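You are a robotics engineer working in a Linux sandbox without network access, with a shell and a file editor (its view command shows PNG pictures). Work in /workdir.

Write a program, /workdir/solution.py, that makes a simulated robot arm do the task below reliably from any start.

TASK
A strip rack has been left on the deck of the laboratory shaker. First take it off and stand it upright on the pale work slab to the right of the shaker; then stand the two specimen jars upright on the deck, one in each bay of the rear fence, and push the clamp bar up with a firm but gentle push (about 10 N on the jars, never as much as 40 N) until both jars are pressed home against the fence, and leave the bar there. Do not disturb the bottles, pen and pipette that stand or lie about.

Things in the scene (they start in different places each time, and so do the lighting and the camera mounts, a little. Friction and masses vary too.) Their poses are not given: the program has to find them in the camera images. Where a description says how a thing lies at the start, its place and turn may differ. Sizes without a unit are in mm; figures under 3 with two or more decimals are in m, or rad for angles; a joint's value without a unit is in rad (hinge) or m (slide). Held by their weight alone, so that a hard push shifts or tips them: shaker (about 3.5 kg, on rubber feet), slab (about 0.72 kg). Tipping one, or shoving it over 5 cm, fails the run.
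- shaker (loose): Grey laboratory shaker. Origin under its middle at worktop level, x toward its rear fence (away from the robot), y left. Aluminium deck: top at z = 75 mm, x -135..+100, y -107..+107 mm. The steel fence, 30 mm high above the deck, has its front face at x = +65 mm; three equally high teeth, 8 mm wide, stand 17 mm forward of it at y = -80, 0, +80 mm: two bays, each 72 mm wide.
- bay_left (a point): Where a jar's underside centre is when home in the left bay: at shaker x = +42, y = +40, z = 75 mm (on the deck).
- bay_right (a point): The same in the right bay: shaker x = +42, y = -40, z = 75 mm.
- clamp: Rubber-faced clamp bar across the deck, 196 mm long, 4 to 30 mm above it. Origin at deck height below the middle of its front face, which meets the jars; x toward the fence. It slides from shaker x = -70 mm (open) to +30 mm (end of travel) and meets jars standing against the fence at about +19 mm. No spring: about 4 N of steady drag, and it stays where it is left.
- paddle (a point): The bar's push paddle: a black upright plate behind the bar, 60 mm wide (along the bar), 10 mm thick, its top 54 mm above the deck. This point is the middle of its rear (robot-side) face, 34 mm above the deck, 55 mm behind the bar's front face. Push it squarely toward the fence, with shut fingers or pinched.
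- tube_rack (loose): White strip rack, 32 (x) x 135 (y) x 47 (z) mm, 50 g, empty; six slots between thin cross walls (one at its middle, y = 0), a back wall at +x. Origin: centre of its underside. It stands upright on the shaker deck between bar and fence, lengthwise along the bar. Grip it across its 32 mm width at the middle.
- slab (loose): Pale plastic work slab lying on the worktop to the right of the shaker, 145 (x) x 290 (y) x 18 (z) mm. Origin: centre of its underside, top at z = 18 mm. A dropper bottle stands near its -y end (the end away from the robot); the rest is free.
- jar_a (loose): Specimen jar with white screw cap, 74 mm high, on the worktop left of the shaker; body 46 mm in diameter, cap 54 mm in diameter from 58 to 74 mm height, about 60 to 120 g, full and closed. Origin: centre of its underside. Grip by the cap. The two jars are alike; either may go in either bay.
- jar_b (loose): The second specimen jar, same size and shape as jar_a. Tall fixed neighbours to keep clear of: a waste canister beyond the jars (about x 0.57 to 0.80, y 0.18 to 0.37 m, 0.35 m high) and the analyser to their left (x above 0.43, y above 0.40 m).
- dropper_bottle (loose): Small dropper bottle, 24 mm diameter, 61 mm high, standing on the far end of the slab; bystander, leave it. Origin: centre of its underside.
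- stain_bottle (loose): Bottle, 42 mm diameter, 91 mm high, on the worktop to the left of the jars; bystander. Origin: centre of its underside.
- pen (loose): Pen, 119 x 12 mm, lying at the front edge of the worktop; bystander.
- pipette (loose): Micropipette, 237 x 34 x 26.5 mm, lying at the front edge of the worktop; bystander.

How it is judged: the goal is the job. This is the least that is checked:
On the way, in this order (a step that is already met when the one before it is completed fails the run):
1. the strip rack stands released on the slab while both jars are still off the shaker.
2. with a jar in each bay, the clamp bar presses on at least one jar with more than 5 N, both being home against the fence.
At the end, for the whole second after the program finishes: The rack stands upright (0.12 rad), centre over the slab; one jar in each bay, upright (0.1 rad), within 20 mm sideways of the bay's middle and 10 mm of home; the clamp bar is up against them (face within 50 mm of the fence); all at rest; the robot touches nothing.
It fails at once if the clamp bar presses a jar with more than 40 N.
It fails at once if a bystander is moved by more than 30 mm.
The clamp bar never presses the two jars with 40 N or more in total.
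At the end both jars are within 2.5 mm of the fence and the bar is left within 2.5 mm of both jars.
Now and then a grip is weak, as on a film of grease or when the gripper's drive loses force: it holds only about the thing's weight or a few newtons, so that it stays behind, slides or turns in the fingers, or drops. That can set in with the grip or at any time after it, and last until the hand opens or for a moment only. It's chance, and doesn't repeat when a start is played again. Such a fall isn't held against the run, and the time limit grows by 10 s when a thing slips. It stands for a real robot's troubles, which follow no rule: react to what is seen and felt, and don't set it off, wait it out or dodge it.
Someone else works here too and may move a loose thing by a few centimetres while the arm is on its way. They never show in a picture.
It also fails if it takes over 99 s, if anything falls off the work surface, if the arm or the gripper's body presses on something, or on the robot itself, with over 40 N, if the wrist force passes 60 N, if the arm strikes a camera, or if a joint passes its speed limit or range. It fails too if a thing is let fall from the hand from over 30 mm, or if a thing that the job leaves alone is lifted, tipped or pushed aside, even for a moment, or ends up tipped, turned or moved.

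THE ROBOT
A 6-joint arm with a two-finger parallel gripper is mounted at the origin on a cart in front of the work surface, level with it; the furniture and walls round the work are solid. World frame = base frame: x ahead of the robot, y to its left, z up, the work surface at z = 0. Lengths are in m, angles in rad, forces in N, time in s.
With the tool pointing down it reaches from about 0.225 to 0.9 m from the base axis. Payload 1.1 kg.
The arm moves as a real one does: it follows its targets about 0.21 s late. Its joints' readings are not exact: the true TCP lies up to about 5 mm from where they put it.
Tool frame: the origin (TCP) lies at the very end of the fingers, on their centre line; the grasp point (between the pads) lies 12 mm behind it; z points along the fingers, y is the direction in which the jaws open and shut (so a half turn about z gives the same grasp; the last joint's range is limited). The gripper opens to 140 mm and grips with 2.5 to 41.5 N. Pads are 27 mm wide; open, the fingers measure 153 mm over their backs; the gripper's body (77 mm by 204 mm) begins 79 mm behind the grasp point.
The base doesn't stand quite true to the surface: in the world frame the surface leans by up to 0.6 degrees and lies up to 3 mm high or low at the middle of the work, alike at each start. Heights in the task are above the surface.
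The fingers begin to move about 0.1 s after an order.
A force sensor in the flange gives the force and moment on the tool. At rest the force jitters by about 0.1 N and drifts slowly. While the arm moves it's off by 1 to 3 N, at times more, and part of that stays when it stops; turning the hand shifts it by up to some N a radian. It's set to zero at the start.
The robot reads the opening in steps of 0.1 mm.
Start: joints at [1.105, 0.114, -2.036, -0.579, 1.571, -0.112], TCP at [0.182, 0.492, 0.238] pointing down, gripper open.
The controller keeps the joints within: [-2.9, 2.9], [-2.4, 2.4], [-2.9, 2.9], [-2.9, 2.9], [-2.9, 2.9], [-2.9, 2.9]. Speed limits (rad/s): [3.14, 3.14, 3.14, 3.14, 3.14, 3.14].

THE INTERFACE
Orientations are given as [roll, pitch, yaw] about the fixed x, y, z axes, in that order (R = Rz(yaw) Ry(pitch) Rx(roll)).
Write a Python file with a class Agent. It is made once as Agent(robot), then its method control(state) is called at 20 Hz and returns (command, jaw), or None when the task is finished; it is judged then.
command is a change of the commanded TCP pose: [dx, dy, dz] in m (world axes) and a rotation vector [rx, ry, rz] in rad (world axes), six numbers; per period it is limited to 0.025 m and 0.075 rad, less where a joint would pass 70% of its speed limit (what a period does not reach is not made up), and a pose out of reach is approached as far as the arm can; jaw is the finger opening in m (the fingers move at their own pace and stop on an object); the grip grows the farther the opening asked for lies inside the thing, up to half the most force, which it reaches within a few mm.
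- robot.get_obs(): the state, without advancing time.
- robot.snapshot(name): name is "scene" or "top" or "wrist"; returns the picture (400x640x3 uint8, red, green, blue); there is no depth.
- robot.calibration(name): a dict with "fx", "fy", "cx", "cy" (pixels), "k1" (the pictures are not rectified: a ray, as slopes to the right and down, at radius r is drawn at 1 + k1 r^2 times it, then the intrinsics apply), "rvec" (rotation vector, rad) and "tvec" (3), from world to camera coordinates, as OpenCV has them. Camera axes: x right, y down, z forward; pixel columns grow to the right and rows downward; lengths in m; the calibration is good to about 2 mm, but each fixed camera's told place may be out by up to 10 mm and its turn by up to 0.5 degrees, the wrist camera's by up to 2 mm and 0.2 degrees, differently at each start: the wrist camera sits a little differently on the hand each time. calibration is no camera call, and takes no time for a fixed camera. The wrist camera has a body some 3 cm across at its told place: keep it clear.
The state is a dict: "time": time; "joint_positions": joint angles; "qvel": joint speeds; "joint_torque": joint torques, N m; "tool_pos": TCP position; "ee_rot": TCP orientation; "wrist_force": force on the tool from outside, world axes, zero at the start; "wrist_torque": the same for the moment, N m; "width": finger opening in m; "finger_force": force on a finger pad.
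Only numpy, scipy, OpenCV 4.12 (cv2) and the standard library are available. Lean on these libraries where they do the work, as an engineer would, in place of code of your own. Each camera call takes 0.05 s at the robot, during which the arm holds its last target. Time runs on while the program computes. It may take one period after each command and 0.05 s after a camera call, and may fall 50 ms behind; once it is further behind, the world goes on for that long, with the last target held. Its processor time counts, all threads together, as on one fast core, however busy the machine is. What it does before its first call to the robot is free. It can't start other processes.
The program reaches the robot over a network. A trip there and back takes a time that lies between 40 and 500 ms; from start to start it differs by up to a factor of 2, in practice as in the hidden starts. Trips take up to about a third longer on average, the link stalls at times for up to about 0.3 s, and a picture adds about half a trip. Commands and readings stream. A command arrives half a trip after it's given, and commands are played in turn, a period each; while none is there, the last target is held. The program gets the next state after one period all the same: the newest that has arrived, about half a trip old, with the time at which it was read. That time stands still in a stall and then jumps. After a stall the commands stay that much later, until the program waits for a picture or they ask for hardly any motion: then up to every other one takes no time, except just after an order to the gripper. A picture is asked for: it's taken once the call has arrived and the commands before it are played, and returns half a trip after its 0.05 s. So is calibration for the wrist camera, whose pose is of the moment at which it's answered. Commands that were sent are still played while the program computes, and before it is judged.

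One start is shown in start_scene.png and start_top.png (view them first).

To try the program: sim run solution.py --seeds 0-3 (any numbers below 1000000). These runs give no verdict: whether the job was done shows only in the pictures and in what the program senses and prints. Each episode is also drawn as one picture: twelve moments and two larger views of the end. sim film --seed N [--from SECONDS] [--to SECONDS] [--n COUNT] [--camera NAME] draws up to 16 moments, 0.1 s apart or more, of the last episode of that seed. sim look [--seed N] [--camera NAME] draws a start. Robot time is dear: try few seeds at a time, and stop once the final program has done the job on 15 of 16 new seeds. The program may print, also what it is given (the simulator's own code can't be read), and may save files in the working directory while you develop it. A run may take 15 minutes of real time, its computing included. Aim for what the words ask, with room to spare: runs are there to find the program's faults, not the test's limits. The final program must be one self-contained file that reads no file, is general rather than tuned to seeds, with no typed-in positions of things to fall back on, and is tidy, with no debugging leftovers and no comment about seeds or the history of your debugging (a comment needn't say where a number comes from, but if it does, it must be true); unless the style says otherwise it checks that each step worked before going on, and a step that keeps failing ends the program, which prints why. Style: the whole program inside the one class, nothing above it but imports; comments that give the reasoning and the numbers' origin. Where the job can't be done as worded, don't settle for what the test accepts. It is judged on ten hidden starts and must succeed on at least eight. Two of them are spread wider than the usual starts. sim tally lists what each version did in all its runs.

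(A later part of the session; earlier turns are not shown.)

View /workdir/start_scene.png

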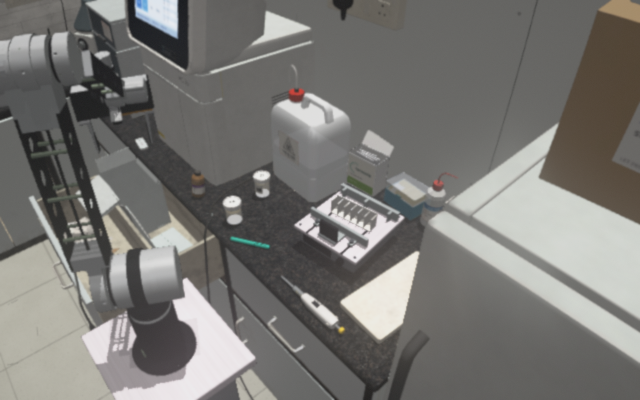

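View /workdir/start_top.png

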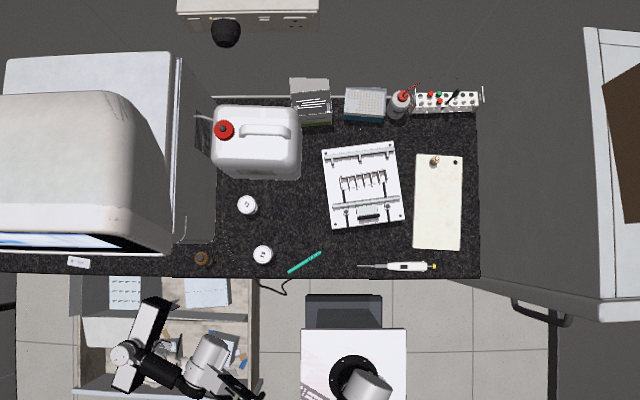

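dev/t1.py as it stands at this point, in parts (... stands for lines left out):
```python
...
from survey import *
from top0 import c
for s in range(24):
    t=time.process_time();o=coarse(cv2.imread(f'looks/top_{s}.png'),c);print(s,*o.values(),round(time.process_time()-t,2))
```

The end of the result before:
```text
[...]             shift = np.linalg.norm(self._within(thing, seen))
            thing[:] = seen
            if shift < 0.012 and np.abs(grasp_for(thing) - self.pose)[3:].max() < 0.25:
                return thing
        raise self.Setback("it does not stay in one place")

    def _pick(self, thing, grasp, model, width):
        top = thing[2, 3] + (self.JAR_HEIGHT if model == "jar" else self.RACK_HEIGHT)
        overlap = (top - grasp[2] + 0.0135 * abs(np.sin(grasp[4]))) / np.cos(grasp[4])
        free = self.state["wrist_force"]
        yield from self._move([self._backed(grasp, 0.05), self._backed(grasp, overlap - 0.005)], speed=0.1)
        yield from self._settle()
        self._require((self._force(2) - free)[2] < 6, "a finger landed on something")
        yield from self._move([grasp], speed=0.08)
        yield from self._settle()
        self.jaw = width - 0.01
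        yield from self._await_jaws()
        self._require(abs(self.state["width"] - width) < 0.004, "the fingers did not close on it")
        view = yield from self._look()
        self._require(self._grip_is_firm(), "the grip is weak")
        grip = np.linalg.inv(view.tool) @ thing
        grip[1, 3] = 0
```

```bash
cd /workdir; cp solution.py dev/v1.py; cat > /tmp/p1.py <<'E'
import itertools
from collections import deque
from types import SimpleNamespace

import cv2
import numpy as np
from scipy.ndimage import uniform_filter1d
from scipy.optimize import minimize
from scipy.spatial.transform import Rotation


class Agent:
    """Clears the rack off the shaker, loads the two jars and clamps them.

    The top camera says roughly where things are. The wrist camera measures them again from
    close by just before each contact, which cancels most of the arm's own error and notices
    a thing that was moved. Contacts are made by feel. The job is one generator that yields
    a command per period.

    A hand pose is [x, y, z, yaw, lean] of the TCP. The lean turns the hand about the jaw
    axis, so the pads stay vertical and can hold an upright thing. A thing's pose is a 4x4
    frame with the origin and axes that the task gives it (but the slab's x is its length,
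    pointing away from the robot). Units are m, rad, N and s unless noted.
    """

    class Setback(Exception):
        """A step did not work, and may be tried again after a fresh look."""

    class Failure(Exception):
        """The job cannot be finished."""

    PERIOD = 0.05
    SPEED = 0.30        # the interface allows 0.5
    TURN_RATE = 1.15    # with the base's swing added, the last joint stays under 70 % of its limit
    MARGIN = 0.02       # clearance in travel: 5 mm of arm error, and corners cut by the arm's lag
    OVERLAP = 0.022     # the pads cover the cap's 16 mm with some to spare
    LIFT = 0.032        # low, where a fall does least harm, yet clear of a thing that stays behind
    PUSH = 13.0         # the task's "about 10 N", plus enough that each jar's half is over 5 N
    CAP_FIT = 0.45      # in practice pictures caps scored 0.49 or more, the bare deck under 0.4
    TRIES = 5
    # Search spans, as (reach, step), for a thing that may have been moved by a few centimetres.
    NUDGE = dict(x=(0.048, 0.003), y=(0.048, 0.003), yaw=(0.15, 0.025))

    # Sizes from the task.
    DECK_Z, SLAB_Z = 0.075, 0.018
    RACK_WIDTH, RACK_HEIGHT = 0.032, 0.047
    CAP_WIDTH, JAR_HEIGHT, CAP_MIDDLE = 0.054, 0.074, 0.066
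    HOME_X, BAY_Y = 0.042, 0.040
    BAR_OPEN, BAR_HOME, BAR_DRAG, PADDLE_BACK = -0.070, 0.019, 4.0, 0.055

    # Fixed surroundings as (x0, x1, y0, y1, top) in mm. The sides that face the work were read
    # off rectified pictures and moved out by a few mm; the heights are generous estimates.
    SURROUNDINGS = {
        "worktop": (290, 900, -400, 1000, 0),
        "canister": (590, 820, 160, 390, 360),
        "analyser": (405, 900, 415, 1000, 800),
        "fridge": (250, 900, -1000, -388, 900),
        "supplies along the wall": (775, 900, -400, 200, 230),
    }

    def __init__(self, robot):
        cv2.setNumThreads(1)                # the time of all threads is charged together
        self.models = self._edge_models()
        self.robot = robot
        self.cameras = {name: self._camera(name) for name in ("top", "wrist")}
        self.state = robot.get_obs()
        self.mount = np.linalg.inv(self._tool()) @ self.cameras["wrist"].frame

        self.pose = np.r_[self.state["tool_pos"], self.state["ee_rot"][2], 0.0]
        self.sent = self._tool()            # where the commands so far have put the target
        self.jaw = 0.14
        self.trail = deque(maxlen=14)       # the last 0.7 s of (hand pose, wrist force)
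        self.trips = []                     # the network's round trip, timed at each picture
        self.held = None                    # what is in the hand, and how

        self.shaker = self.slab = self.rack = self.bottle = None
        self.bar = self.BAR_OPEN
        self.jars = []
        self.last_seen = None               # where to start looking for a lost rack
        self.top_error = np.zeros(3)        # to be added to what the top camera says
        # Each new look at the deck is from another place, so that the shadows fall differently.
        self.vantages = itertools.cycle((-0.06, 0.04, -0.01))
        self.job = self._job()

    def control(self, state):
        self.state = state
        try:
            return next(self.job), self.jaw
        except StopIteration:
            self._say("job done")
        except self.Failure as why:
            self._say(f"giving up: {why}")
        return None

    # ------------------------------------------------------------------ the job

    def _job(self):
        shaker, slab = yield from self._attempt("surveying the bench", self._survey)
        yield from self._attempt("inspecting the deck", lambda: self._inspect_deck(shaker, slab))
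        yield from self._attempt("moving the rack", self._move_rack, self._refind_rack)
        yield from self._attempt("loading the jars", self._load_jars, self._refind_jars)
        yield from self._attempt("clamping the jars", self._clamp, tries=2)

    def _attempt(self, what, step, recover=None, tries=TRIES):
        for tried in range(tries):
            try:
                if tried and recover:
                    yield from recover()
                return (yield from step())
            except self.Setback as why:
                self._say(f"{what}: {why}")
                yield from self._get_clear()
        raise self.Failure(f"{what} failed {tries} times")

    def _get_clear(self):
        """Backs off after a setback. A load that is being carried stays in the hand."""
        yield from self._wait(0.3)
        if self.held and self._dropped():
            self.held = None
        if not self.held:
            if self.state["finger_force"] > 0.5:
                yield from self._set_jaws(self.state["width"] + 0.016)
            yield from self._move([self._backed(self.pose, 0.06)], guard=np.inf)

    def _require(self, condition, why):
        if not condition:
            raise self.Setback(why)

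    def _say(self, text):
        print(f"[{self.state['time']:5.1f} s] {text}")

    def _forget(self, thing):
        """Notes that a thing is no longer at this place."""
        self.last_seen = thing
        self.jars = [jar for jar in self.jars if jar is not thing]
        if thing is self.rack:
            self.rack = None

    # ------------------------------------------------------------------ the bench and the shaker

    def _survey(self):
        """Rough places from the top camera. The spans cover the free part of the worktop."""
        view = yield from self._look("top")
        span = dict(x=(0.2, 0.008), yaw=(0.6, 0.06))
        self.shaker, fit = self._locate(view, "deck", self._frame(0.58, 0), 0.006, y=(0.22, 0.008), **span)
        self._require(fit > 0.5, "the shaker is not to be seen")
        self.slab, fit = self._locate(view, "slab", self._frame(0.58, -0.22), 0.006, y=(0.14, 0.008), **span)
        self._require(fit > 0.5, "the slab is not to be seen")
        self.jars = self._jars_on_worktop(view)
        self.bottle = self._locate_bottle(view)
        return self.shaker, self.slab

    def _inspect_deck(self, rough_shaker, rough_slab):
        """Finds the rack, which may face either way, and learns the top camera's error."""
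        view = yield from self._view_deck()
        self.top_error = (self.shaker - rough_shaker)[:3, 3]
        self.slab = self._frame(*self.top_error) @ rough_slab
        span = dict(x=(0.048, 0.003), y=(0.064, 0.002), yaw=(0.5, 0.05))
        guesses = [self.shaker @ self._frame(-0.005, 0, self.DECK_Z, yaw=turn) for turn in (0, np.pi)]
        rack, fit = max((self._locate(view, "rack", guess, 0.0015, **span) for guess in guesses),
                        key=lambda match: match[1])
        self._require(fit > 0.55, "the rack is not to be seen")
        self.rack = rack

    def _view_deck(self):
        """Measures the shaker from a height at which the whole deck is in the picture."""
        self.jaw = 0.14
        spot = self._point(self.shaker, next(self.vantages), 0, 0.24)
        poses = [np.r_[spot, self._yaw(self.shaker) + turn, 0] for turn in (np.pi / 2, -np.pi / 2)]
        # The shift centres the deck in the part of the picture that the hand leaves free.
        yield from self._travel(self._best([self._shifted(pose, -0.03, 0.019) for pose in poses]))
        view = yield from self._look()
        self._update_shaker(view, z=(0.004, 0.004))     # the deck's apparent size gives its height
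        self._update_bar(view)
        return view

    def _update_shaker(self, view, **more):
        """Measures the shaker again. It counts as moved only on clearly better evidence."""
        for jar in self.jars + ([view.tool @ self.held.grip] if self.held else []):
            view = self._without(view, jar)
        close = dict(x=(0.003, 0.003), y=(0.003, 0.003), yaw=(0, 0.01))
        shaker, fit = self._locate(view, "deck", self.shaker, 0.003, **close, **more)
        moved, moved_fit = self._locate(view, "deck", self.shaker, 0.003, **self.NUDGE, **more)
        if moved_fit > max(fit + 0.1, 0.6):
            shaker, fit = moved, moved_fit
        self._require(fit > 0.35, "the shaker is not seen where it should be")
        self.shaker = shaker

    def _update_bar(self, view):
        midway = self.shaker @ self._frame(-0.02, 0, self.DECK_Z)
        bar, fit = self._locate(view, "paddle", midway, 0.002, x=(0.054, 0.001))
        self._require(fit > 0.35, "the paddle is not to be seen")
        self.bar = self._within(self.shaker, bar)[0]

    # ------------------------------------------------------------------ the rack

    def _move_rack(self):
        if not self.held and not self._rack_is_on_slab():
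            yield from self._pick(self.rack, "rack", self._rack_grasp, self._see_rack)
        if self.held:
            view = yield from self._carry(self._rack_place())
            slab, fit = self._locate(view, "slab", self.slab, 0.003, **self.NUDGE)
            self._require(fit > 0.3, "the slab is not seen where it should be")
            self.slab = slab
            self.rack = yield from self._put(self._rack_place(), self._sits_as_gripped(view))
            self.rack = self._see_rack((yield from self._look()), self.rack)
        self._require(self._rack_is_on_slab(), "the rack is not on the slab")
        self._say("the rack stands on the slab")

    def _rack_is_on_slab(self):
        """Whether its middle is at least 30 mm inside the slab's edges."""
        x, y, z = self._within(self.slab, self.rack)
        return abs(x) < 0.115 and abs(y) < 0.042 and abs(z - self.SLAB_Z) < 0.008

    def _rack_grasp(self, rack):
        """Across its middle. If the bar or the fence is close, the tips stay above their 30 mm."""
        poses = [np.r_[self._point(rack, 0, 0, z), self._yaw(rack) + quarters * np.pi / 2, 0]
                 for z in (self.RACK_HEIGHT - self.OVERLAP, 0.035) for quarters in (-3, -1, 1, 3)]
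        return self._best(poses, cost=np.repeat([0, 2.5], 4), without=rack)

    def _rack_place(self):
        """Wholly on the slab and short of the dropper bottle, turned as the neighbours allow."""
        poses, cost, to_tool = [], [], np.linalg.inv(self.held.grip)
        turns = np.radians(np.arange(-180, 180, 15))
        for x, y, turn in itertools.product((-0.06, -0.02, 0.02), (-0.005, 0, 0.015, 0.03), turns):
            rim = 0.0725 - abs(y) - 0.0675 * abs(np.cos(turn)) - 0.016 * abs(np.sin(turn))
            if rim > -0.001:
                poses.append(self._hand_pose(self.slab @ self._frame(x, y, self.SLAB_Z, yaw=turn) @ to_tool))
                cost.append(80 * max(0.015 - rim, 0) + 10 * abs(y))     # 15 mm of rim is worth 1.2 s
        return self._best(poses, cost=np.array(cost))

    def _see_rack(self, view, rack):
        """Confirms the rack's pose from close by.

        Here the hand shades it and hides one end, so a match one slot along can look as good
        as the true one. A clearly better match elsewhere only calls for a look from higher up.
        """
        seen, fit = self._locate(view, "rack", rack, 0.0015, x=(0.004, 0.002), y=(0.004, 0.002), yaw=(0.06, 0.03))
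        rival, rival_fit = self._locate(view, "rack", rack, 0.0015, x=(0.04, 0.002), y=(0.024, 0.002), yaw=(0.4, 0.04))
        apart = np.linalg.inv(seen) @ rival
        elsewhere = np.linalg.norm(apart[:3, 3]) > 0.004 or abs(self._yaw(apart)) > 0.06
        if fit < 0.4 or (elsewhere and rival_fit > fit + 0.15):
            self._forget(rack)
            raise self.Setback("the rack is not seen where it should be")
        return seen

    def _refind_rack(self):
        """Looks for a lost rack around where it last was: on the deck, the slab or the worktop."""
        if self.held or self.rack is not None:
            return
        self.jaw = 0.14
        (x, y), yaw = self.last_seen[:2, 3], self._yaw(self.last_seen)
        spot = [x + next(self.vantages), y, 0.22]
        poses = [self._shifted(np.r_[spot, turn, 0], -0.02) for turn in np.radians(np.arange(-90, 91, 30))]
        yield from self._travel(self._best(poses))
        view = yield from self._look()
        span = dict(x=(0.06, 0.003), y=(0.09, 0.003), yaw=(0.72, 0.06))
        guesses = [self._frame(x, y, self.shaker[2, 3] + z, yaw=yaw) for z in (self.DECK_Z, self.SLAB_Z, 0)]
        rack, fit = max((self._locate(view, "rack", guess, 0.0015, **span) for guess in guesses),
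                        key=lambda match: match[1])
        self._require(fit > 0.6, "the rack is not to be seen upright")
        self.rack = rack

    # ------------------------------------------------------------------ the jars

    def _load_jars(self):
        # The jars come from the left: with the right bay first, neither passes over the other.
        bays = {"right": -self.BAY_Y, "left": self.BAY_Y}
        for side, bay_y in bays.items():
            if not self._is_loaded(bay_y):
                yield from self._load_bay(bay_y)
                self._require(self._is_loaded(bay_y), f"the jar missed the {side} bay")
                self._say(f"a jar stands in the {side} bay")
        self._require(all(map(self._is_loaded, bays.values())), "a jar has left its bay")

    def _load_bay(self, bay_y):
        if not self.held:
            seen = self._jars_on_worktop((yield from self._look("top"))) + list(filter(self._on_deck, self.jars))
            if len(seen) == 2:      # otherwise the arm hides one
                self.jars = seen
            waiting = [jar for jar in self.jars if not self._in_bay(jar, -bay_y)]
            self._require(waiting, "a jar is missing")
            # The one that needs less lean first, then the nearer: that frees the way to the other.
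            jar = min(waiting, key=lambda each: abs(self._jar_grasp(each)[4]) + each[1, 3])
            yield from self._pick(jar, "jar", self._jar_grasp, self._see_jar)
        # A stop midway between bar and fence leaves room for the shaker to have been moved.
        view = yield from self._carry(self._jar_place(bay_y) - np.r_[0.04 * self.shaker[:3, 0], 0, 0])
        if abs(self.pose[4]) < 0.3:     # from a leaning hand, jar and fence hide the deck's edges
            self._update_shaker(view)
        jar = yield from self._put(self._jar_place(bay_y), self._sits_as_gripped(view))
        self.jars.append(jar)
        jar[:] = self._see_jar((yield from self._look()), jar)

    def _on_deck(self, jar):
        return jar[2, 3] > self.DECK_Z / 2

    def _in_bay(self, jar, bay_y):
        """Whether the bar would push it home: the 72 mm bay leaves the 46 mm body 13 mm a side."""
        x, y, _ = self._within(self.shaker, jar)
        return self._on_deck(jar) and abs(y - bay_y) < 0.011 and x > 0.02

    def _is_loaded(self, bay_y):
        return any(self._in_bay(jar, bay_y) for jar in self.jars)

    def _jar_grasp(self, jar):
        """By the cap. Between the canister and the analyser the 204 mm hand fits only leaning back."""
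        cap = self._point(jar, 0, 0, self.CAP_MIDDLE)
        poses = np.array([np.r_[cap, yaw, lean] for yaw in np.radians(np.arange(-120, 181, 6))
                          for lean in -np.radians([0, 15, 25, 35, 42, 48])])
        poses[:, :3] += (self.OVERLAP - self.JAR_HEIGHT + self.CAP_MIDDLE) * self._hand_frames(poses)[:, :3, 2]
        return self._best(poses, cost=5 * abs(poses[:, 4]) + 0.3 * abs(poses[:, 3]), without=jar)

    def _jar_place(self, bay_y):
        """7 mm short of home, so that an error cannot set it on the fence. The bar does the rest."""
        spot = self._point(self.shaker, self.HOME_X - 0.007, bay_y, self.DECK_Z)
        yaws = self.pose[3] + np.radians(np.arange(-240, 241, 10))
        poses = np.array([[0, 0, 0, yaw, self.pose[4]] for yaw in yaws])
        poses[:, :3] = spot - (self._hand_frames(poses) @ self.held.grip)[:, :3, 3]
        return self._best(poses, cost=0.5 * abs(poses[:, 3]), loaded=False)

    def _see_jar(self, view, jar):
        """Measures a jar from close by, and the other one too if it shows."""
        seen, fit = self._locate_cap(view, jar, 0.05, 0.05)
        if fit < self.CAP_FIT:
            self._forget(jar)
            raise self.Setback("a jar is not seen where it should be")
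        for other in self.jars:
            if other is not jar:
                moved, fit = self._locate_cap(self._without(view, seen), other, 0.05, 0.05)
                if fit > self.CAP_FIT:
                    other[:] = moved
        return seen

    def _refind_jars(self):
        """Takes stock of both jars when one is lost."""
        if self.held or len(self.jars) == 2:
            return
        deck_view = yield from self._view_deck()
        for aside in (False, True):
            if aside:       # drawn back and to the right, the arm hides nothing from the top camera
                yield from self._travel(np.array([0.36, -0.17, 0.24, self.pose[3], 0]))
                yield from self._settle()
            jars = self._jars_on_worktop((yield from self._look("top")))
            self.jars = jars + self._jars_on_deck(deck_view, 2 - len(jars))
            if len(self.jars) == 2:
                return
        raise self.Setback("a jar is not to be seen upright")

    def _jars_on_worktop(self, view):
        """The caps that the top camera sees as white discs on the dark worktop."""
        deck = np.array(list(itertools.product((-0.14, 0.105), (-0.112, 0.112), (self.DECK_Z,))))
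        self._blank(view, self._apply(self.shaker, deck) - self.top_error)
        jars, rest, model = [], view, self.models["jar"]
        for _ in range(2):
            jar, _ = self._locate(rest, "jar", self._frame(0.52, 0.2), 0.005, x=(0.21, 0.004), y=(0.22, 0.004))
            agreed, _ = self._votes(view, model, jar[None], 0.005)
            if agreed[0] > 0.72 * len(model.points):    # other things matched under 60 % of a rim
                rest = self._without(rest, jar)
                jars.append(self._frame(*self.top_error) @ jar)
        return jars

    def _jars_on_deck(self, view, count):
        jars = []
        for _ in range(count):
            jar, fit = self._locate_cap(view, self.shaker @ self._frame(0, 0, self.DECK_Z), 0.05, 0.1)
            if fit > self.CAP_FIT:
                view = self._without(view, jar)
                jars.append(jar)
        return jars

    # ------------------------------------------------------------------ the clamp

    def _clamp(self):
        self.jaw = 0.0
        # Of the three square ways to hold the hand, the nearest that has room right up to the fence.
        turns = sorted((0, np.pi / 2, -np.pi / 2), key=lambda each: abs(self._yaw(self.shaker) + each - self.pose[3]))
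        room = self._clearance(np.array([self._pushing(0.06, turn) for turn in turns]), self._obstacles())
        turn = turns[np.argmax(np.minimum(room[:, :len(self.SURROUNDINGS)].min(axis=1), self.MARGIN))]

        yield from self._travel(self._raised(self._pushing(self.bar - 0.012, turn), 0.06))
        view = yield from self._look()
        self._update_shaker(view)
        self._update_bar(view)
        behind = self._pushing(self.bar - 0.012, turn)
        yield from self._move([self._raised(behind, 0.05), behind], speed=0.08, guard=8)
        push = yield from self._press(turn)
        # Straight back first, so that the fingers do not drag on the paddle as they rise.
        back = self.pose - np.r_[0.012 * self.shaker[:3, 0], 0, 0]
        yield from self._move([back], speed=0.05, guard=np.inf)
        yield from self._move([self._raised(back, 0.08)], guard=np.inf)
        self._require(push > 10, f"the push reached only {push:.1f} N")

        self.jaw = 0.14
        yield from self._travel(np.r_[self._point(self.shaker, -0.01, 0, 0.2), self.pose[3], 0])
        view = yield from self._look()
        self._update_shaker(view)
        self._update_bar(view)
        jars = np.array([self._within(self.shaker, jar)[0] for jar in self._jars_on_deck(view, 2)])
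        self._require(len(jars) == 2, "a jar is not seen in its bay")
        to_fence = 1000 * (self.HOME_X - jars.min())
        to_bar = 1000 * (jars.max() - self.bar - (self.HOME_X - self.BAR_HOME))
        self._say(f"pressed with {push:.1f} N; gaps seen: {to_fence:.1f} mm at the fence, {to_bar:.1f} mm at the bar")
        self._require(max(to_fence, to_bar) < 2.5, "the jars are not clamped home")

    def _pushing(self, bar, turn):
        """The pose in which the shut fingers touch the paddle when the bar is at this place."""
        finger = 0.0065 if turn else 0.0135     # a finger's thickness, or half its width
        tip = self._point(self.shaker, bar - self.PADDLE_BACK - finger, 0, self.DECK_Z + 0.030)
        return np.r_[tip, self._yaw(self.shaker) + turn, 0]

    def _press(self, turn):
        """Slides the bar up to the jars and presses. Returns the force that the jars got."""
        ahead = self.shaker[:3, 0]
        yield from self._move([self._pushing(self.BAR_HOME - 0.010, turn)], speed=0.05)
        yield from self._move([self._pushing(self.BAR_HOME - 0.003, turn)], speed=0.008)
        # This reading holds the drag and the sensor's offset: any more is force on the jars.
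        sliding = self._force(6)
        if self.bar > self.BAR_HOME - 0.005:    # it was already up, so no drag is felt yet
            sliding -= self.BAR_DRAG * ahead
        # The arm was measured to give 5 to 6 N/mm here, so the 1.2 mm that it runs on after a
        # rise of 3 N end near 10 N. Small steps, each read at rest, then make up the rest.
        if not (yield from self._creep(ahead, 0.014, 0.0012, sliding, 3.0)):
            return 0.0
        for _ in range(6):
            yield from self._wait(self._delay() + 0.15)
            push = (sliding - self._force(3)) @ ahead
            if push > self.PUSH - 1:
                break
            yield self._command(self.pose + np.r_[ahead * min(self.PUSH - push, 6) / 5000, 0, 0])
        yield from self._wait(0.3)
        return push

    # ------------------------------------------------------------------ picking and placing

    def _pick(self, thing, kind, grasp_for, see):
        """Grips a thing and lifts it a little, checking at each stage."""
        width, height = (self.CAP_WIDTH, self.JAR_HEIGHT) if kind == "jar" else (self.RACK_WIDTH, self.RACK_HEIGHT)
        self.jaw = width + 0.024
        grasp = yield from self._close_in(thing, grasp_for, see)

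        # A contact is reported too late to stop a brisk descent, so the tips first go only 5 mm
        # below the thing's top: should one land on it, that is some 25 N.
        overlap = (thing[2, 3] + height - grasp[2] + 0.0135 * abs(np.sin(grasp[4]))) / np.cos(grasp[4])
        free = self.state["wrist_force"]
        yield from self._move([self._backed(grasp, 0.05), self._backed(grasp, overlap - 0.005)], speed=0.1)
        yield from self._settle()
        self._require((self._force(2) - free)[2] < 6, "a finger landed on something")
        yield from self._move([grasp], speed=0.08)
        yield from self._settle()

        yield from self._set_jaws(width - 0.01)
        self._require(abs(self.state["width"] - width) < 0.004, "the fingers did not close on it")
        view = yield from self._look()
        self._require(self._grip_is_firm(), "the grip is weak")
        grip = np.linalg.inv(view.tool) @ thing
        grip[1, 3] = 0      # the jaws have centred it
        if kind == "jar":
            seen, fit = self._locate_cap(view, view.tool @ grip, 0.002, 0.002)
        else:
            seen, fit = self._locate(view, kind, view.tool @ grip, 0.001, x=(0.002, 0.001), y=(0.002, 0.001))
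        self.held = SimpleNamespace(kind=kind, origin=thing, fit=fit, width=self.state["width"],
                                    grip=np.linalg.inv(view.tool) @ seen)

        yield from self._move([self._raised(grasp, self.LIFT)], speed=0.1)
        as_gripped = self._sits_as_gripped((yield from self._look()))
        if not (as_gripped and self._grip_is_firm()):
            yield from self._put(grasp, as_gripped)
            raise self.Setback("it was loose in the fingers")

    def _close_in(self, thing, grasp_for, see):
        """Hovers 60 mm short of the grasp, following the thing until a look confirms it there."""
        for _ in range(self.TRIES):
            hover = self._backed(grasp_for(thing), 0.06)
            yield from self._travel(hover)
            thing[:] = see((yield from self._look()), thing)
            grasp = grasp_for(thing)
            change = self._backed(grasp, 0.06) - hover
            if np.linalg.norm(change[:3]) < 0.015 and np.linalg.norm(change[3:]) < 0.25:
                return grasp
        raise self.Setback("it does not stay in one place")

    def _carry(self, place):
        """Takes the load to just above a place, and looks."""
        self._forget(self.held.origin)
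        yield from self._travel(self._raised(place, self.LIFT))
        return (yield from self._look())

    def _put(self, place, as_gripped):
        """Sets the load down by feel and backs off. Returns where it should now stand.

        A load that has slid or turned may touch early, so it creeps the whole way down.
        """
        thing = self._hand_frames(place)[0] @ self.held.grip
        height = 0.006 if as_gripped else self.LIFT
        yield from self._move([self._raised(place, self.LIFT), self._raised(place, height)], speed=0.08)
        yield from self._settle()
        touched = yield from self._creep(np.array([0, 0, -1.0]), height + 0.012, 0.003, self._force(3), 2.5)
        self._require(touched, "it met no support")
        opening, self.held = self.held.width + 0.016, None
        yield self._command(self._raised(self.pose, 0.003))     # takes back what the creep ran on
        yield from self._set_jaws(opening)
        yield from self._move([self._backed(self.pose, 0.065)], speed=0.15, guard=np.inf)
        return self._frame(*thing[:3, 3], yaw=self._yaw(thing))

    def _sits_as_gripped(self, view):
        """Whether the load is within about 4 mm of where it was when the fingers closed."""
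        expected = view.tool @ self.held.grip
        if self.held.kind == "jar":     # a slide shifts and shrinks the cap's picture
            fit, rival_fit = (self._locate_cap(view, expected, reach, reach)[1] for reach in (0.001, 0.012))
            return fit > 0.6 * self.held.fit and fit > 0.85 * rival_fit
        seen, fit = self._locate(view, "rack", expected, 0.001, z=(0.006, 0.002))
        return fit > 0.3 * self.held.fit and abs(self._within(expected, seen)[2]) < 0.004

    def _grip_is_firm(self):
        return self.state["finger_force"] > 10      # half of what a sound grip reads

    def _dropped(self):
        return self.state["width"] < self.held.width - 0.005

    def _check_grip(self):
        if self.held:
            self.last_seen = self._tool() @ self.held.grip
            self._require(not self._dropped(), "it slipped from the fingers")

E
cat > /tmp/p2.py <<'E'
    # ------------------------------------------------------------------ motion

    def _command(self, pose):
        """The command that takes the target to this hand pose."""
        frame = self._hand_frames(pose)[0]
        turn = Rotation.from_matrix(frame[:3, :3] @ self.sent[:3, :3].T).as_rotvec()
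        command = np.r_[(frame - self.sent)[:3, 3], turn]
        self.pose, self.sent = np.array(pose), frame
        self.trail.append((self.pose, self.state["wrist_force"]))
        return command

    def _force(self, periods):
        return np.mean([force for _, force in self.trail][-periods:], axis=0)

    def _delay(self):
        """From a command to its reported effect: the arm's 0.21 s, about two periods and a trip."""
        return 0.33 + np.median(self.trips)

    def _wait(self, seconds):
        """Holds still by the robot's clock, which stands still while the link stalls."""
        end = self.state["time"] + seconds
        while self.state["time"] < end:
            yield self._command(self.pose)

    def _settle(self):
        """Waits until the arm has come to rest on its target, or plainly is not going to."""
        end = self.state["time"] + self._delay() + 1.0
        while self.state["time"] < end:
            yield self._command(self.pose)
            self._check_grip()
            off = np.linalg.norm(self.state["tool_pos"] - self.pose[:3])
            if off < 0.002 and np.abs(self.state["qvel"]).max() < 0.015:
                break

    def _set_jaws(self, opening):
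        """Orders an opening and waits until the fingers have moved and stopped."""
        self.jaw = opening
        start, end = self.state["width"], self.state["time"] + self._delay() + 1.0
        while self.state["time"] < end:
            before = self.state["width"]
            yield from self._wait(0.09)
            if abs(before - start) > 0.002 and abs(self.state["width"] - before) < 0.0005:
                break

    def _move(self, waypoints, speed=SPEED, guard=15.0):
        """Follows the waypoints. A jump in force of more than `guard` makes it retrace its steps."""
        for count, pose in enumerate(self._trajectory([self.pose, *waypoints], speed), 1):
            yield self._command(pose)
            self._check_grip()
            recent = list(self.trail)[-count:]
            if np.linalg.norm(self._force(2) - recent[0][1]) > guard:
                for earlier, _ in reversed(recent):
                    yield self._command(earlier)
                raise self.Setback("the hand met something on its way")

    def _creep(self, direction, reach, overrun, baseline, force):
        """Advances until the resistance has risen by `force`. False if it does not within reach.

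        The speed is such that the target runs on by `overrun` before a contact is reported.
        """
        step = overrun / self._delay() * self.PERIOD
        for _ in range(int(reach / step)):
            read = self.state["time"]
            yield self._command(self.pose + np.r_[direction * step, 0, 0])
            while self.state["time"] == read:       # no advance while the link stalls
                yield self._command(self.pose)
            self._check_grip()
            if (baseline - self._force(2)) @ direction > force:
                return True
        return False

    def _durations(self, path, speed):
        legs = np.diff(path, axis=-2)
        return np.maximum(np.linalg.norm(legs[..., :3], axis=-1) / speed,
                          np.linalg.norm(legs[..., 3:], axis=-1) / self.TURN_RATE) + 1e-6

    def _trajectory(self, path, speed):
        """A pose per period along the path. A 0.35 s average eases its ends and corners."""
        path = np.array(path)
        times = np.r_[0, np.cumsum(self._durations(path, speed))]
        ticks = np.arange(-2, times[-1] / self.PERIOD + 4) * self.PERIOD
        poses = np.column_stack([np.interp(ticks, times, column) for column in path.T])
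        return uniform_filter1d(poses, 7, axis=0, mode="nearest")

    # ------------------------------------------------------------------ planning

    def _travel(self, goal):
        yield from self._move(self._route(self.pose, goal)[1:])

    def _route(self, start, goal):
        """The cheapest path that keeps the margin, or else the one that comes nearest to it."""
        boxes = self._obstacles()
        # Where an end is itself closer to something than the margin, the path may be as close.
        wanted = np.minimum(self._clearance(np.array([start, goal]), boxes).min(axis=0) - 0.003, boxes.margins)
        paths = self._paths(start, goal)
        lengths = np.linalg.norm(np.diff(paths[..., :3], axis=1), axis=2)
        heights = (paths[:, 1:, 2] + paths[:, :-1, 2]) / 2 - min(start[2], goal[2])
        risk = 1 + heights / 0.07 if self.held else 1       # with a load, time 70 mm up counts double
        cost = (self._durations(paths, self.SPEED) * risk + 2 * lengths).sum(axis=1)

        best, best_room = None, -0.012
        for batch in np.array_split(paths[np.argsort(cost)], len(paths) // 20):
            # The corners and the middles of the legs rule out most paths cheaply.
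            probes = np.concatenate([batch[:, 1:-1], (batch[:, 1:] + batch[:, :-1]) / 2], axis=1)
            rough = (self._clearance(probes.reshape(-1, 5), boxes) - wanted).reshape(len(batch), -1).min(axis=1)
            for path in batch[rough > best_room + 0.001]:
                room = (self._clearance(self._trajectory(path, self.SPEED)[2:-2], boxes) - wanted).min()
                if room > -0.002:
                    return path
                if room > best_room:
                    best, best_room = path, room
        self._require(best is not None, "there is no clear way")
        return best

    def _paths(self, start, goal):
        """Candidate paths, each over one highest point, climbing and turning early, evenly or late.

        The tall things all stand at the back, so detours bend toward the robot, or else use
        the ends of the lane between the bar and the fence.
        """
        spots = [start[:2] + share * (goal - start)[:2] - [pull, 0]
                 for share in (0.3, 0.5, 0.7) for pull in (0, 0.05, 0.1, 0.17)]
        spots += [end[:2] - [0.1, side] for end in (start, goal) for side in (0, 0.04)]
        spots += [self._point(self.shaker, -0.01, y, 0)[:2] for y in (0.14, -0.14, -0.19)]
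        spots = [spot for spot in spots if np.linalg.norm(spot) > 0.3]      # the arm cannot fold much closer
        paths = []
        for spot, rise in itertools.product(spots, (0, 0.025, 0.05, 0.09)):
            before, after = np.linalg.norm(spot - start[:2]), np.linalg.norm(spot - goal[:2])
            for turned in (before / (before + after + 1e-6), 0, 1):
                via = np.r_[spot, max(start[2], goal[2]) + rise, start[3:] + turned * (goal - start)[3:]]
                ramps = [[end + (via - end) * [along, along, up, along, along]
                          for along, up in ((0.5, 0.5), (0, 1), (0.7, 0))] for end in (start, goal)]
                paths += [[start, first, via, last, goal] for first, last in itertools.product(*ramps)]
        return np.array(paths)

    def _best(self, poses, cost=0.0, without=None, loaded=True):
        """The pose of least cost in seconds: the time to get there, and up to 10 s for each
        obstacle within 25 mm. Poses near the end of the last joint's range are ruled out."""
        poses = np.array(poses)
        room = self._clearance(poses, self._obstacles(without), loaded)
        crowding = (np.maximum(1 - room / 0.025, 0) ** 2).sum(axis=1)
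        seconds = self._durations(np.stack(np.broadcast_arrays(self.pose, poses), axis=1), self.SPEED)[:, 0]
        last_joint = self._wrist(self._hand_frames(poses))[1] - poses[:, 3]
        return poses[np.argmin(cost + seconds + 10 * crowding + 100 * (abs(last_joint) > 2.65))]

    def _obstacles(self, without=None):
        """All that is known to stand about, as boxes on the worktop; the surroundings come first."""
        boxes = []

        def add(frame, x0, x1, y0, y1, top, radius=0, margin=self.MARGIN):      # sizes in mm
            if frame is not None and frame is not without:
                boxes.append((np.linalg.inv(frame), np.array([x0, x1, y0, y1, top, radius]) / 1000, margin))

        for box in self.SURROUNDINGS.values():
            add(np.eye(4), *box)
        bar = 1000 * self.bar
        add(self.shaker, -135, 100, -107, 107, 75)
        add(self.shaker, 48, 75, -107, 107, 105)                # the fence with its teeth
        add(self.shaker, bar - 35, bar, -98, 98, 105)           # the bar with its knobs
        add(self.shaker, bar - 55, bar - 45, -30, 30, 129)      # the paddle
        add(self.slab, -145, 145, -73, 73, 18)
        add(self.slab, 90, 145, -73, 73, 80)                    # the end with the dropper bottle
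        add(self.rack, -16, 16, -68, 68, 47)
        add(self.bottle, 0, 0, 0, 0, 91, radius=21 + 12)        # with the top camera's error
        for jar in self.jars:       # one that waits on the worktop may get moved unseen
            add(jar, 0, 0, 0, 0, 74, radius=27, margin=self.MARGIN + (0 if self._on_deck(jar) else 0.025))
        inverses, sizes, margins = map(np.array, zip(*boxes))
        return SimpleNamespace(inverses=inverses, sizes=sizes, margins=margins)

    def _clearance(self, poses, boxes, loaded=True):
        """For each pose, the gap to each box of the balls that stand for wrist, hand and load."""
        finger = (self.held.width + 0.016 if self.held else self.jaw) / 2 + 0.003
        balls = [(x, y, z, 0.004) for x in (-0.01, 0.01) for y in (-finger, finger) for z in (-0.004, -0.03, -0.06)]
        balls += [(x, y, z, 0) for x in (-0.0385, 0.0385) for y in np.linspace(-0.102, 0.102, 11)
                  for z in (-0.091, -0.165)]                    # the edges of the gripper's body
        balls += [(0, y, -0.091, 0) for y in (-0.102, 0.102)]
        balls += [(*self.mount[:3, 3], 0.025)]                  # the camera, with 10 mm to spare
        if self.held and loaded:
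            balls += [(*point, 0) for point in self._apply(self.held.grip, self.models[self.held.kind].hull)]
        balls, tools = np.array(balls), self._hand_frames(poses)
        wrist, _ = self._wrist(tools)
        points = np.concatenate([tools[:, :3, :3] @ balls[:, :3].T + tools[:, :3, 3:], wrist], axis=2)
        radii = np.r_[balls[:, 3], np.full(wrist.shape[2], 0.042)]

        local = boxes.inverses[:, :3, :3] @ points[:, None] + boxes.inverses[:, :3, 3:]
        x0, x1, y0, y1, top, radius = boxes.sizes.T[:, :, None]
        dx = np.maximum(x0 - local[:, :, 0], local[:, :, 0] - x1)
        dy = np.maximum(y0 - local[:, :, 1], local[:, :, 1] - y1)
        return (self._corner(self._corner(dx, dy) - radius, local[:, :, 2] - top) - radii).min(axis=2)

    @staticmethod
    def _wrist(tools):
        """Points along the wrist, which dips as the hand leans back, and the first joint's angle.

        A fit to logged joint angles puts the wrist's head 233 mm behind the TCP and 58.5 mm
        left of the arm's plane, with the fourth joint 154 mm behind it, square to the tool.
        """
        head = tools[:, :3, 3] - 0.233 * tools[:, :3, 2]
        reach = np.maximum(np.hypot(head[:, 0], head[:, 1]), 0.1)
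        base = np.arctan2(head[:, 1], head[:, 0]) - np.arcsin(0.0585 / reach)
        right = np.column_stack([np.sin(base), -np.cos(base), np.zeros_like(base)])
        back = np.cross(tools[:, :3, 2], right)
        back /= np.linalg.norm(back, axis=1, keepdims=True)
        steps = ((0, 0), (0.05, 0), (0.1, 0), (0.154, 0), (0.154, 0.045), (0.154, 0.09))
        return np.stack([head + a * back + b * right for a, b in steps], axis=2), base

    @staticmethod
    def _corner(a, b):
        """Signed distance to a right-angled corner, from those to its two faces."""
        return np.where((a > 0) & (b > 0), np.sqrt(a * a + b * b), np.maximum(a, b))

    # ------------------------------------------------------------------ vision

    def _camera(self, name):
        told = self.robot.calibration(name)
        raw = np.array([[told["fx"], 0, told["cx"]], [0, told["fy"], told["cy"]], [0, 0, 1]])
        matrix = raw + [[0, 0, 40], [0, 0, 25], [0, 0, 0]]      # room for the straightened corners
        maps = cv2.initUndistortRectifyMap(raw, np.array([told["k1"], 0, 0, 0]), None, matrix, (720, 450), cv2.CV_32FC1)
        from_world = self._frame(*told["tvec"])
        from_world[:3, :3] = Rotation.from_rotvec(told["rvec"]).as_matrix()
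        return SimpleNamespace(matrix=matrix, maps=maps, frame=np.linalg.inv(from_world))

    def _look(self, name="wrist"):
        """A rectified picture with its projection. Its grey is NaN wherever the scene is hidden."""
        if name == "wrist":
            yield from self._settle()
        camera, asked = self.cameras[name], self.state["time"]
        picture = self.robot.snapshot(name)
        self.state = self.robot.get_obs()
        self.trips.append(max(self.state["time"] - asked - 0.05, 0) / 1.5)      # 0.05 s and 1.5 trips
        smooth = cv2.GaussianBlur(picture.astype(np.float32), (0, 0), 0.6)
        red, green, blue = cv2.split(cv2.remap(smooth, *camera.maps, cv2.INTER_LINEAR, borderValue=(np.nan,) * 3))
        grey = np.minimum(np.minimum(red, green), blue)     # so that only white things are bright
        tool = self._tool()
        frame = tool @ self.mount if name == "wrist" else camera.frame
        view = SimpleNamespace(grey=grey, warmth=(red - blue) / (red + blue + 20), tool=tool,
                               white=np.nanpercentile(grey[::4, ::4], 95), eye=frame[:3, 3],
                               focal=camera.matrix[0, 0], projection=camera.matrix @ np.linalg.inv(frame)[:3])
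        if name == "wrist":
            self.sent = tool        # at rest the arm is on its target, so any drift is made up
            half = self.state["width"] / 2
            fingers = [((-0.016, 0.016), (side * (half - 0.002), side * (half + 0.01)), (-0.09, 0.002))
                       for side in (-1, 1)]
            carriages = ((-0.04, 0.02), (-0.1, 0.1), (-0.13, -0.088))
            for box in (*fingers, carriages):
                self._blank(view, self._apply(tool, np.array(list(itertools.product(*box)))))
            view.grey[365:] = np.nan        # the gripper's body
        return view

    @staticmethod
    def _blank(view, points):
        pixels = cv2.perspectiveTransform(points[None], view.projection)
        cv2.fillConvexPoly(view.grey, cv2.convexHull(pixels.round().astype(np.int32)), np.nan)

    def _without(self, view, jar):
        """A copy of the view with this jar blanked out."""
        view = SimpleNamespace(**{**vars(view), "grey": view.grey.copy()})
        self._blank(view, self._apply(jar, np.r_[self._ring(0.032, self.JAR_HEIGHT), self._ring(0.027, 0)]))
        return view

    @staticmethod
    def _plan_view(image, projection, x, y, z):
        """The image resampled on a grid (x, y) in the plane at height z."""
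        pixels = cv2.perspectiveTransform(np.dstack([x, y, np.full_like(x, z)]).astype(np.float32), projection)
        return cv2.remap(image, pixels, None, cv2.INTER_LINEAR, borderValue=np.nan)

    def _edge_models(self):
        """Each thing as points on its edges (given in mm), each with the way to its darker side
        and the normal of the face that must be turned to the camera for the edge to show."""
        up = (0, 0, 1)

        def edge(a, b, count, dark, facing=up):
            return [(*point, *dark, 0, *facing) for point in np.linspace(a, b, count) / 1000]

        def outline(x0, x1, y, z):
            # Some points look three times as far out, which tells the worktop from a thin shadow.
            rows = []
            for (reach, count), (side, x) in itertools.product(((1, 9), (3, 4)), ((-1, x0), (1, x1))):
                rows += edge((x, 8 - y, z), (x, y - 8, z), count, (side * reach, 0))
                rows += edge((x0 + 8, side * y, z), (x1 - 8, side * y, z), count, (0, side * reach))
            return rows

        def model(rows, contrast, hull=None, darkest=np.inf, inertia=0.0):
            # contrast: the log ratio that earns a full vote. hull: points to keep clear when it
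            # is carried. darkest: the share of white that a dark side never passes. inertia:
            # votes lost per search step, which holds it in place where no edge in view does.
            points, dark, facing = np.hsplit(np.array(rows), 3)
            return SimpleNamespace(points=points, dark=dark, facing=facing, contrast=contrast,
                                   hull=hull, darkest=darkest, inertia=inertia)

        # The rack is as white as the deck, but lit from above its upright faces are darker than
        # its floor and its walls' tops. The pictures show 3 mm walls at a pitch of 21.5 mm.
        rack = []
        for side in (-1, 1):
            for y in np.arange(-3, 4) * 21.5 + 1.5 * side:
                rack += edge((-13, y, 45), (8, y, 45), 3, (0, side), (0, side, 0))
                rack += edge((-13, y, 4), (2, y, 4), 2, (0, -side), (0, side, 0))
            x = 14.25 + 1.75 * side
            for y in np.arange(-2.5, 3) * 21.5:
                rack += edge((x, y - 6, 47), (x, y + 6, 47), 3, (side, 0), (side, 0, 0))
        # The black paddle's outline is the foot of each face that shows and the top of the others.
        paddle = []
        for side in (-1, 1):
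            x = -50 + 5 * side
            for z, facing in ((54, -side), (14, side)):
                paddle += edge((x, -24, z), (x, 24, z), 8, (-side, 0), (facing, 0, 0.05))
                paddle += edge((-53, 30 * side, z), (-47, 30 * side, z), 2, (0, -side), (0, facing, 0.05))
        # The cap's bright top ends half a millimetre inside its rim.
        cap = [(*point, *(point[:2] / 0.0265), 0, *up) for point in self._ring(0.0265, self.JAR_HEIGHT, 48)]

        rack_hull = np.array(list(itertools.product((-0.016, 0.016), np.linspace(-0.0675, 0.0675, 7), (0,))))
        return {"deck": model(outline(-135, 100, 107, 75), 0.5, inertia=0.25),
                "slab": model(outline(-145, 145, 72.5, 18), 0.5, inertia=0.3),
                "paddle": model(paddle, 1.0),
                "rack": model(rack, 0.12, rack_hull, darkest=0.88),
                "jar": model(cap, 0.3, np.r_[self._ring(0.023, 0), self._ring(0.027, 0.058)])}

    @staticmethod
    def _sample(view, model, frames, gap):
        """For each frame: the grey `gap` to either side of each edge point, and how well it shows."""
        points = np.r_[model.points - gap * model.dark, model.points + gap * model.dark]
        points = np.c_[points, np.ones(len(points))].T.astype(np.float32)
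        u, v, w = (view.projection @ frames).astype(np.float32).transpose(1, 0, 2) @ points
        bright, dark = np.hsplit(cv2.remap(view.grey, u / w, v / w, cv2.INTER_LINEAR, borderValue=np.nan), 2)
        eye = np.einsum("nij,ni->nj", frames[:, :3, :3], view.eye - frames[:, :3, 3])
        in_front = eye @ model.facing.T - (model.points * model.facing).sum(axis=1)
        slant = (in_front / np.linalg.norm(eye, axis=1, keepdims=True)).astype(np.float32)
        # At a slant of 0.06 a 40 mm wall looks 2.4 mm wide, which is enough to be sampled.
        weight = np.clip(slant / 0.06, 0, 1) * np.isfinite(bright + dark)
        return np.fmax(bright, 1), np.fmax(dark, 1), weight

    def _votes(self, view, model, frames, gap):
        """For each frame: how many edge points the picture bears out, and how many should show.

        Votes go by the ratio of the greys, which a shadow over both sides leaves much the same.
        """
        bright, dark, weight = self._sample(view, model, frames, gap)
        agree = np.clip(np.log(bright / dark) / model.contrast, -1, 1)
        agree[dark > model.darkest * view.white] = -0.7
        return (weight * agree).sum(axis=1), weight.sum(axis=1)

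    def _locate(self, view, name, guess, gap, **spans):
        """Fits an edge model by a grid search about `guess`, then refines it to within a pixel.

        `spans` gives (reach, step) for each free axis of the guess. Returns the frame, and the
        share of the edges in view that the picture bears out.
        """
        model = self.models[name]
        axes = [("x", "y", "z", "roll", "pitch", "yaw").index(axis) for axis in spans]
        reaches, steps = np.array(list(spans.values())).T

        def frames(ticks):
            offsets = np.zeros((len(ticks), 6))
            offsets[:, axes] = ticks * steps
            return guess @ self._frames(offsets)

        grid = np.meshgrid(*[np.arange(-n, n + 1) for n in np.round(reaches / steps)])
        grid = np.stack(grid, axis=-1).reshape(-1, len(axes))
        agreed, shown = np.hstack([self._votes(view, model, frames(part), gap)
                                   for part in np.array_split(grid, len(grid) // 1000 + 1)])
        # An edge that should show and does not counts against a pose.
        coarse = grid[np.argmax(agreed - 0.3 * shown - model.inertia * np.linalg.norm(grid, axis=1))]

        frame = frames(coarse[None])
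        pixel = np.linalg.norm(view.eye - self._point(frame[0], *model.points.mean(axis=0))) / view.focal
        high, low, trusted = self._sample(view, model, frame, gap)

        def misfit(ticks):
            # Minus the share of each edge's step that lies within a pixel of the model's edge.
            bright, dark, weight = self._sample(view, model, frames(ticks[None]), pixel)
            sharpness = np.minimum(weight, trusted) * (bright - dark) / (abs(high - low) + 30)
            return 0.02 * ((ticks - coarse) ** 2).sum() - sharpness.sum()

        simplex = np.vstack([coarse, coarse + 0.5 * np.eye(len(axes))])
        options = dict(initial_simplex=simplex, xatol=0.03, fatol=0.01, maxfev=150)
        frame = frames(minimize(misfit, coarse, method="Nelder-Mead", options=options).x[None])
        agreed, shown = self._votes(view, model, frame, gap)
        return frame[0], agreed[0] / max(shown[0], 0.2 * len(model.points))

    def _locate_cap(self, view, guess, reach_x, reach_y):
        """Finds an upright jar in a close view. Returns its frame and the match's score.

        Against the white deck a cap may be lighter or darker, as the shadows fall. What always
        shows is edges concentric with it (its rim, and a groove that the pictures put at a
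        radius of 21.3 mm) and mostly the thin strokes of the number on its otherwise bare top.
        """
        step, border = 0.0005, 56
        counts = np.round(np.array([reach_x, reach_y]) / step) + border
        x, y = np.meshgrid(*[step * np.arange(-n, n + 1) for n in counts])
        top = np.log1p(self._plan_view(view.grey, view.projection @ guess, x, y, self.JAR_HEIGHT))
        dy, dx = np.nan_to_num(np.gradient(cv2.GaussianBlur(top, (3, 3), 0.8)))
        # Squaring a gradient drops its sign; the divisor makes all above the noise count alike.
        edges = (dx + 1j * dy) ** 2 / (dx ** 2 + dy ** 2 + 0.006 ** 2)
        ink = cv2.morphologyEx(np.nan_to_num(top), cv2.MORPH_BLACKHAT, np.ones((7, 7), np.uint8)) > 0.12

        v, u = np.mgrid[-border:border + 1, -border:border + 1]
        mm, radial = 1000 * step * np.hypot(u, v), np.exp(2j * np.arctan2(v, u))
        rings = (abs(mm - 21.3) < 1.3) | (abs(mm - 26.4) < 0.9)
        inner = np.s_[border:-border, border:-border]

        def mean(image, region, weights=1):
            kernel = weights * region / region.sum()
            return cv2.filter2D(image.astype(np.float32), -1, kernel.astype(np.float32))[inner]

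        score = mean(edges.real, rings, radial.real) + mean(edges.imag, rings, radial.imag)
        score += np.minimum(mean(ink, mm < 9) - mean(ink, abs(mm - 16) < 3), 0.2)
        best = score.argmax()
        return guess @ self._frame(x[inner].flat[best], y[inner].flat[best]), score.flat[best]

    def _locate_bottle(self, view):
        """The amber stain bottle, as the reddest patch on the left of the worktop (None if none is)."""
        x, y = np.meshgrid(np.arange(0.33, 0.58, 0.003), np.arange(0.2, 0.6, 0.003))
        warmth = cv2.blur(np.nan_to_num(self._plan_view(view.warmth, view.projection, x, y, 0.07)), (14, 14),
                          borderType=cv2.BORDER_CONSTANT)
        best = warmth.argmax()
        return self._frame(x.flat[best], y.flat[best]) if warmth.flat[best] > np.median(warmth) + 0.03 else None

E
python3 - <<'E'
old=open('/workdir/dev/v1.py').read(); geo=old[old.index("    # ------------------------------------------------------------------ geometry"):]
geo=geo.replace("""z=0.0):
        return np.r_[self._point(self._hand""",'''z=0.0):
        """A hand pose moved along the tool's own axes."""
        return np.r_[self._point(self._hand''')
open('/workdir/solution.py','w').write(open('/tmp/p1.py').read()+open('/tmp/p2.py').read()+geo)
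E
cat > dev/t8.py <<'E'
from off import *
for s in (1,2,3,4,5,7,8,11,13,20):
    D,a=load(s); p=D['pics'][0]; a.robot.im=p[1]; run(a._survey()); print(s,a.bottle[:2,3],len(a.jars))
for s in range(24):
    a.robot.im=cv2.imread(f'looks/top_{s}.png')[...,::-1].copy(); run(a._survey()); print(s,None if a.bottle is None else a.bottle[:2,3],len(a.jars),a.shaker[:2,3],a.slab[:2,3])
E
OPENBLAS_NUM_THREADS=1 python3 dev/t8.py; awk 'length>120' solution.py; wc -l solution.py
```

```text
1 [0.351 0.449] 2
2 [0.39  0.452] 2
3 [0.351 0.401] 2
4 [0.378 0.461] 2
5 [0.351 0.473] 2
7 [0.387 0.458] 2
8 [0.354 0.407] 2
11 [0.357 0.437] 2
13 [0.36  0.428] 2
20 [0.36  0.458] 2
0 [0.351 0.428] 2 [ 0.602  -0.0945] [ 0.4746 -0.3321]
1 [0.363 0.431] 2 [0.5716 0.0223] [ 0.511  -0.3284]
2 [0.384 0.422] 2 [ 0.6389 -0.0687] [ 0.5657 -0.2898]
3 [0.351 0.38 ] 2 [ 0.582  -0.0699] [ 0.5967 -0.336 ]
4 [0.351 0.446] 2 [ 0.5565 -0.0673] [ 0.5125 -0.3228]
5 [0.351 0.446] 2 [ 0.5933 -0.0622] [ 0.5815 -0.2708]
6 [0.402 0.416] 2 [ 0.6429 -0.0816] [ 0.5732 -0.2982]
7 [0.393 0.467] 2 [0.5658 0.0023] [ 0.5282 -0.274 ]
8 [0.351 0.395] 2 [0.5631 0.0225] [ 0.4778 -0.3022]
9 [0.357 0.413] 2 [ 0.6291 -0.1014] [ 0.5966 -0.3501]
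10 [0.36  0.428] 2 [ 0.5996 -0.0471] [ 0.5452 -0.2603]
11 [0.354 0.419] 2 [ 0.5812 -0.076 ] [ 0.529 -0.322]
12 [0.399 0.434] 2 [ 0.5504 -0.0448] [ 0.4914 -0.295 ]
13 [0.363 0.392] 2 [ 0.5579 -0.1158] [ 0.6038 -0.3347]
14 [0.36  0.446] 2 [ 0.5533 -0.055 ] [ 0.5429 -0.3335]
15 [0.36  0.455] 2 [0.5374 0.004 ] [ 0.5866 -0.3487]
16 [0.363 0.395] 2 [ 0.5893 -0.0983] [ 0.4956 -0.3329]
17 [0.351 0.407] 2 [ 0.6091 -0.0689] [ 0.5742 -0.2996]
18 [0.378 0.404] 2 [ 0.605  -0.0598] [ 0.5464 -0.3092]
19 [0.381 0.443] 2 [ 0.5385 -0.1004] [ 0.5218 -0.3245]
20 [0.36  0.458] 2 [ 0.633  -0.0114] [ 0.5807 -0.2562]
21 [0.351 0.416] 2 [ 0.6101 -0.0847] [ 0.5395 -0.2925]
22 [0.363 0.428] 2 [ 0.6055 -0.1003] [ 0.4622 -0.3261]
23 [0.405 0.455] 2 [ 0.6197 -0.0727] [ 0.5883 -0.3011]
998 solution.py
```

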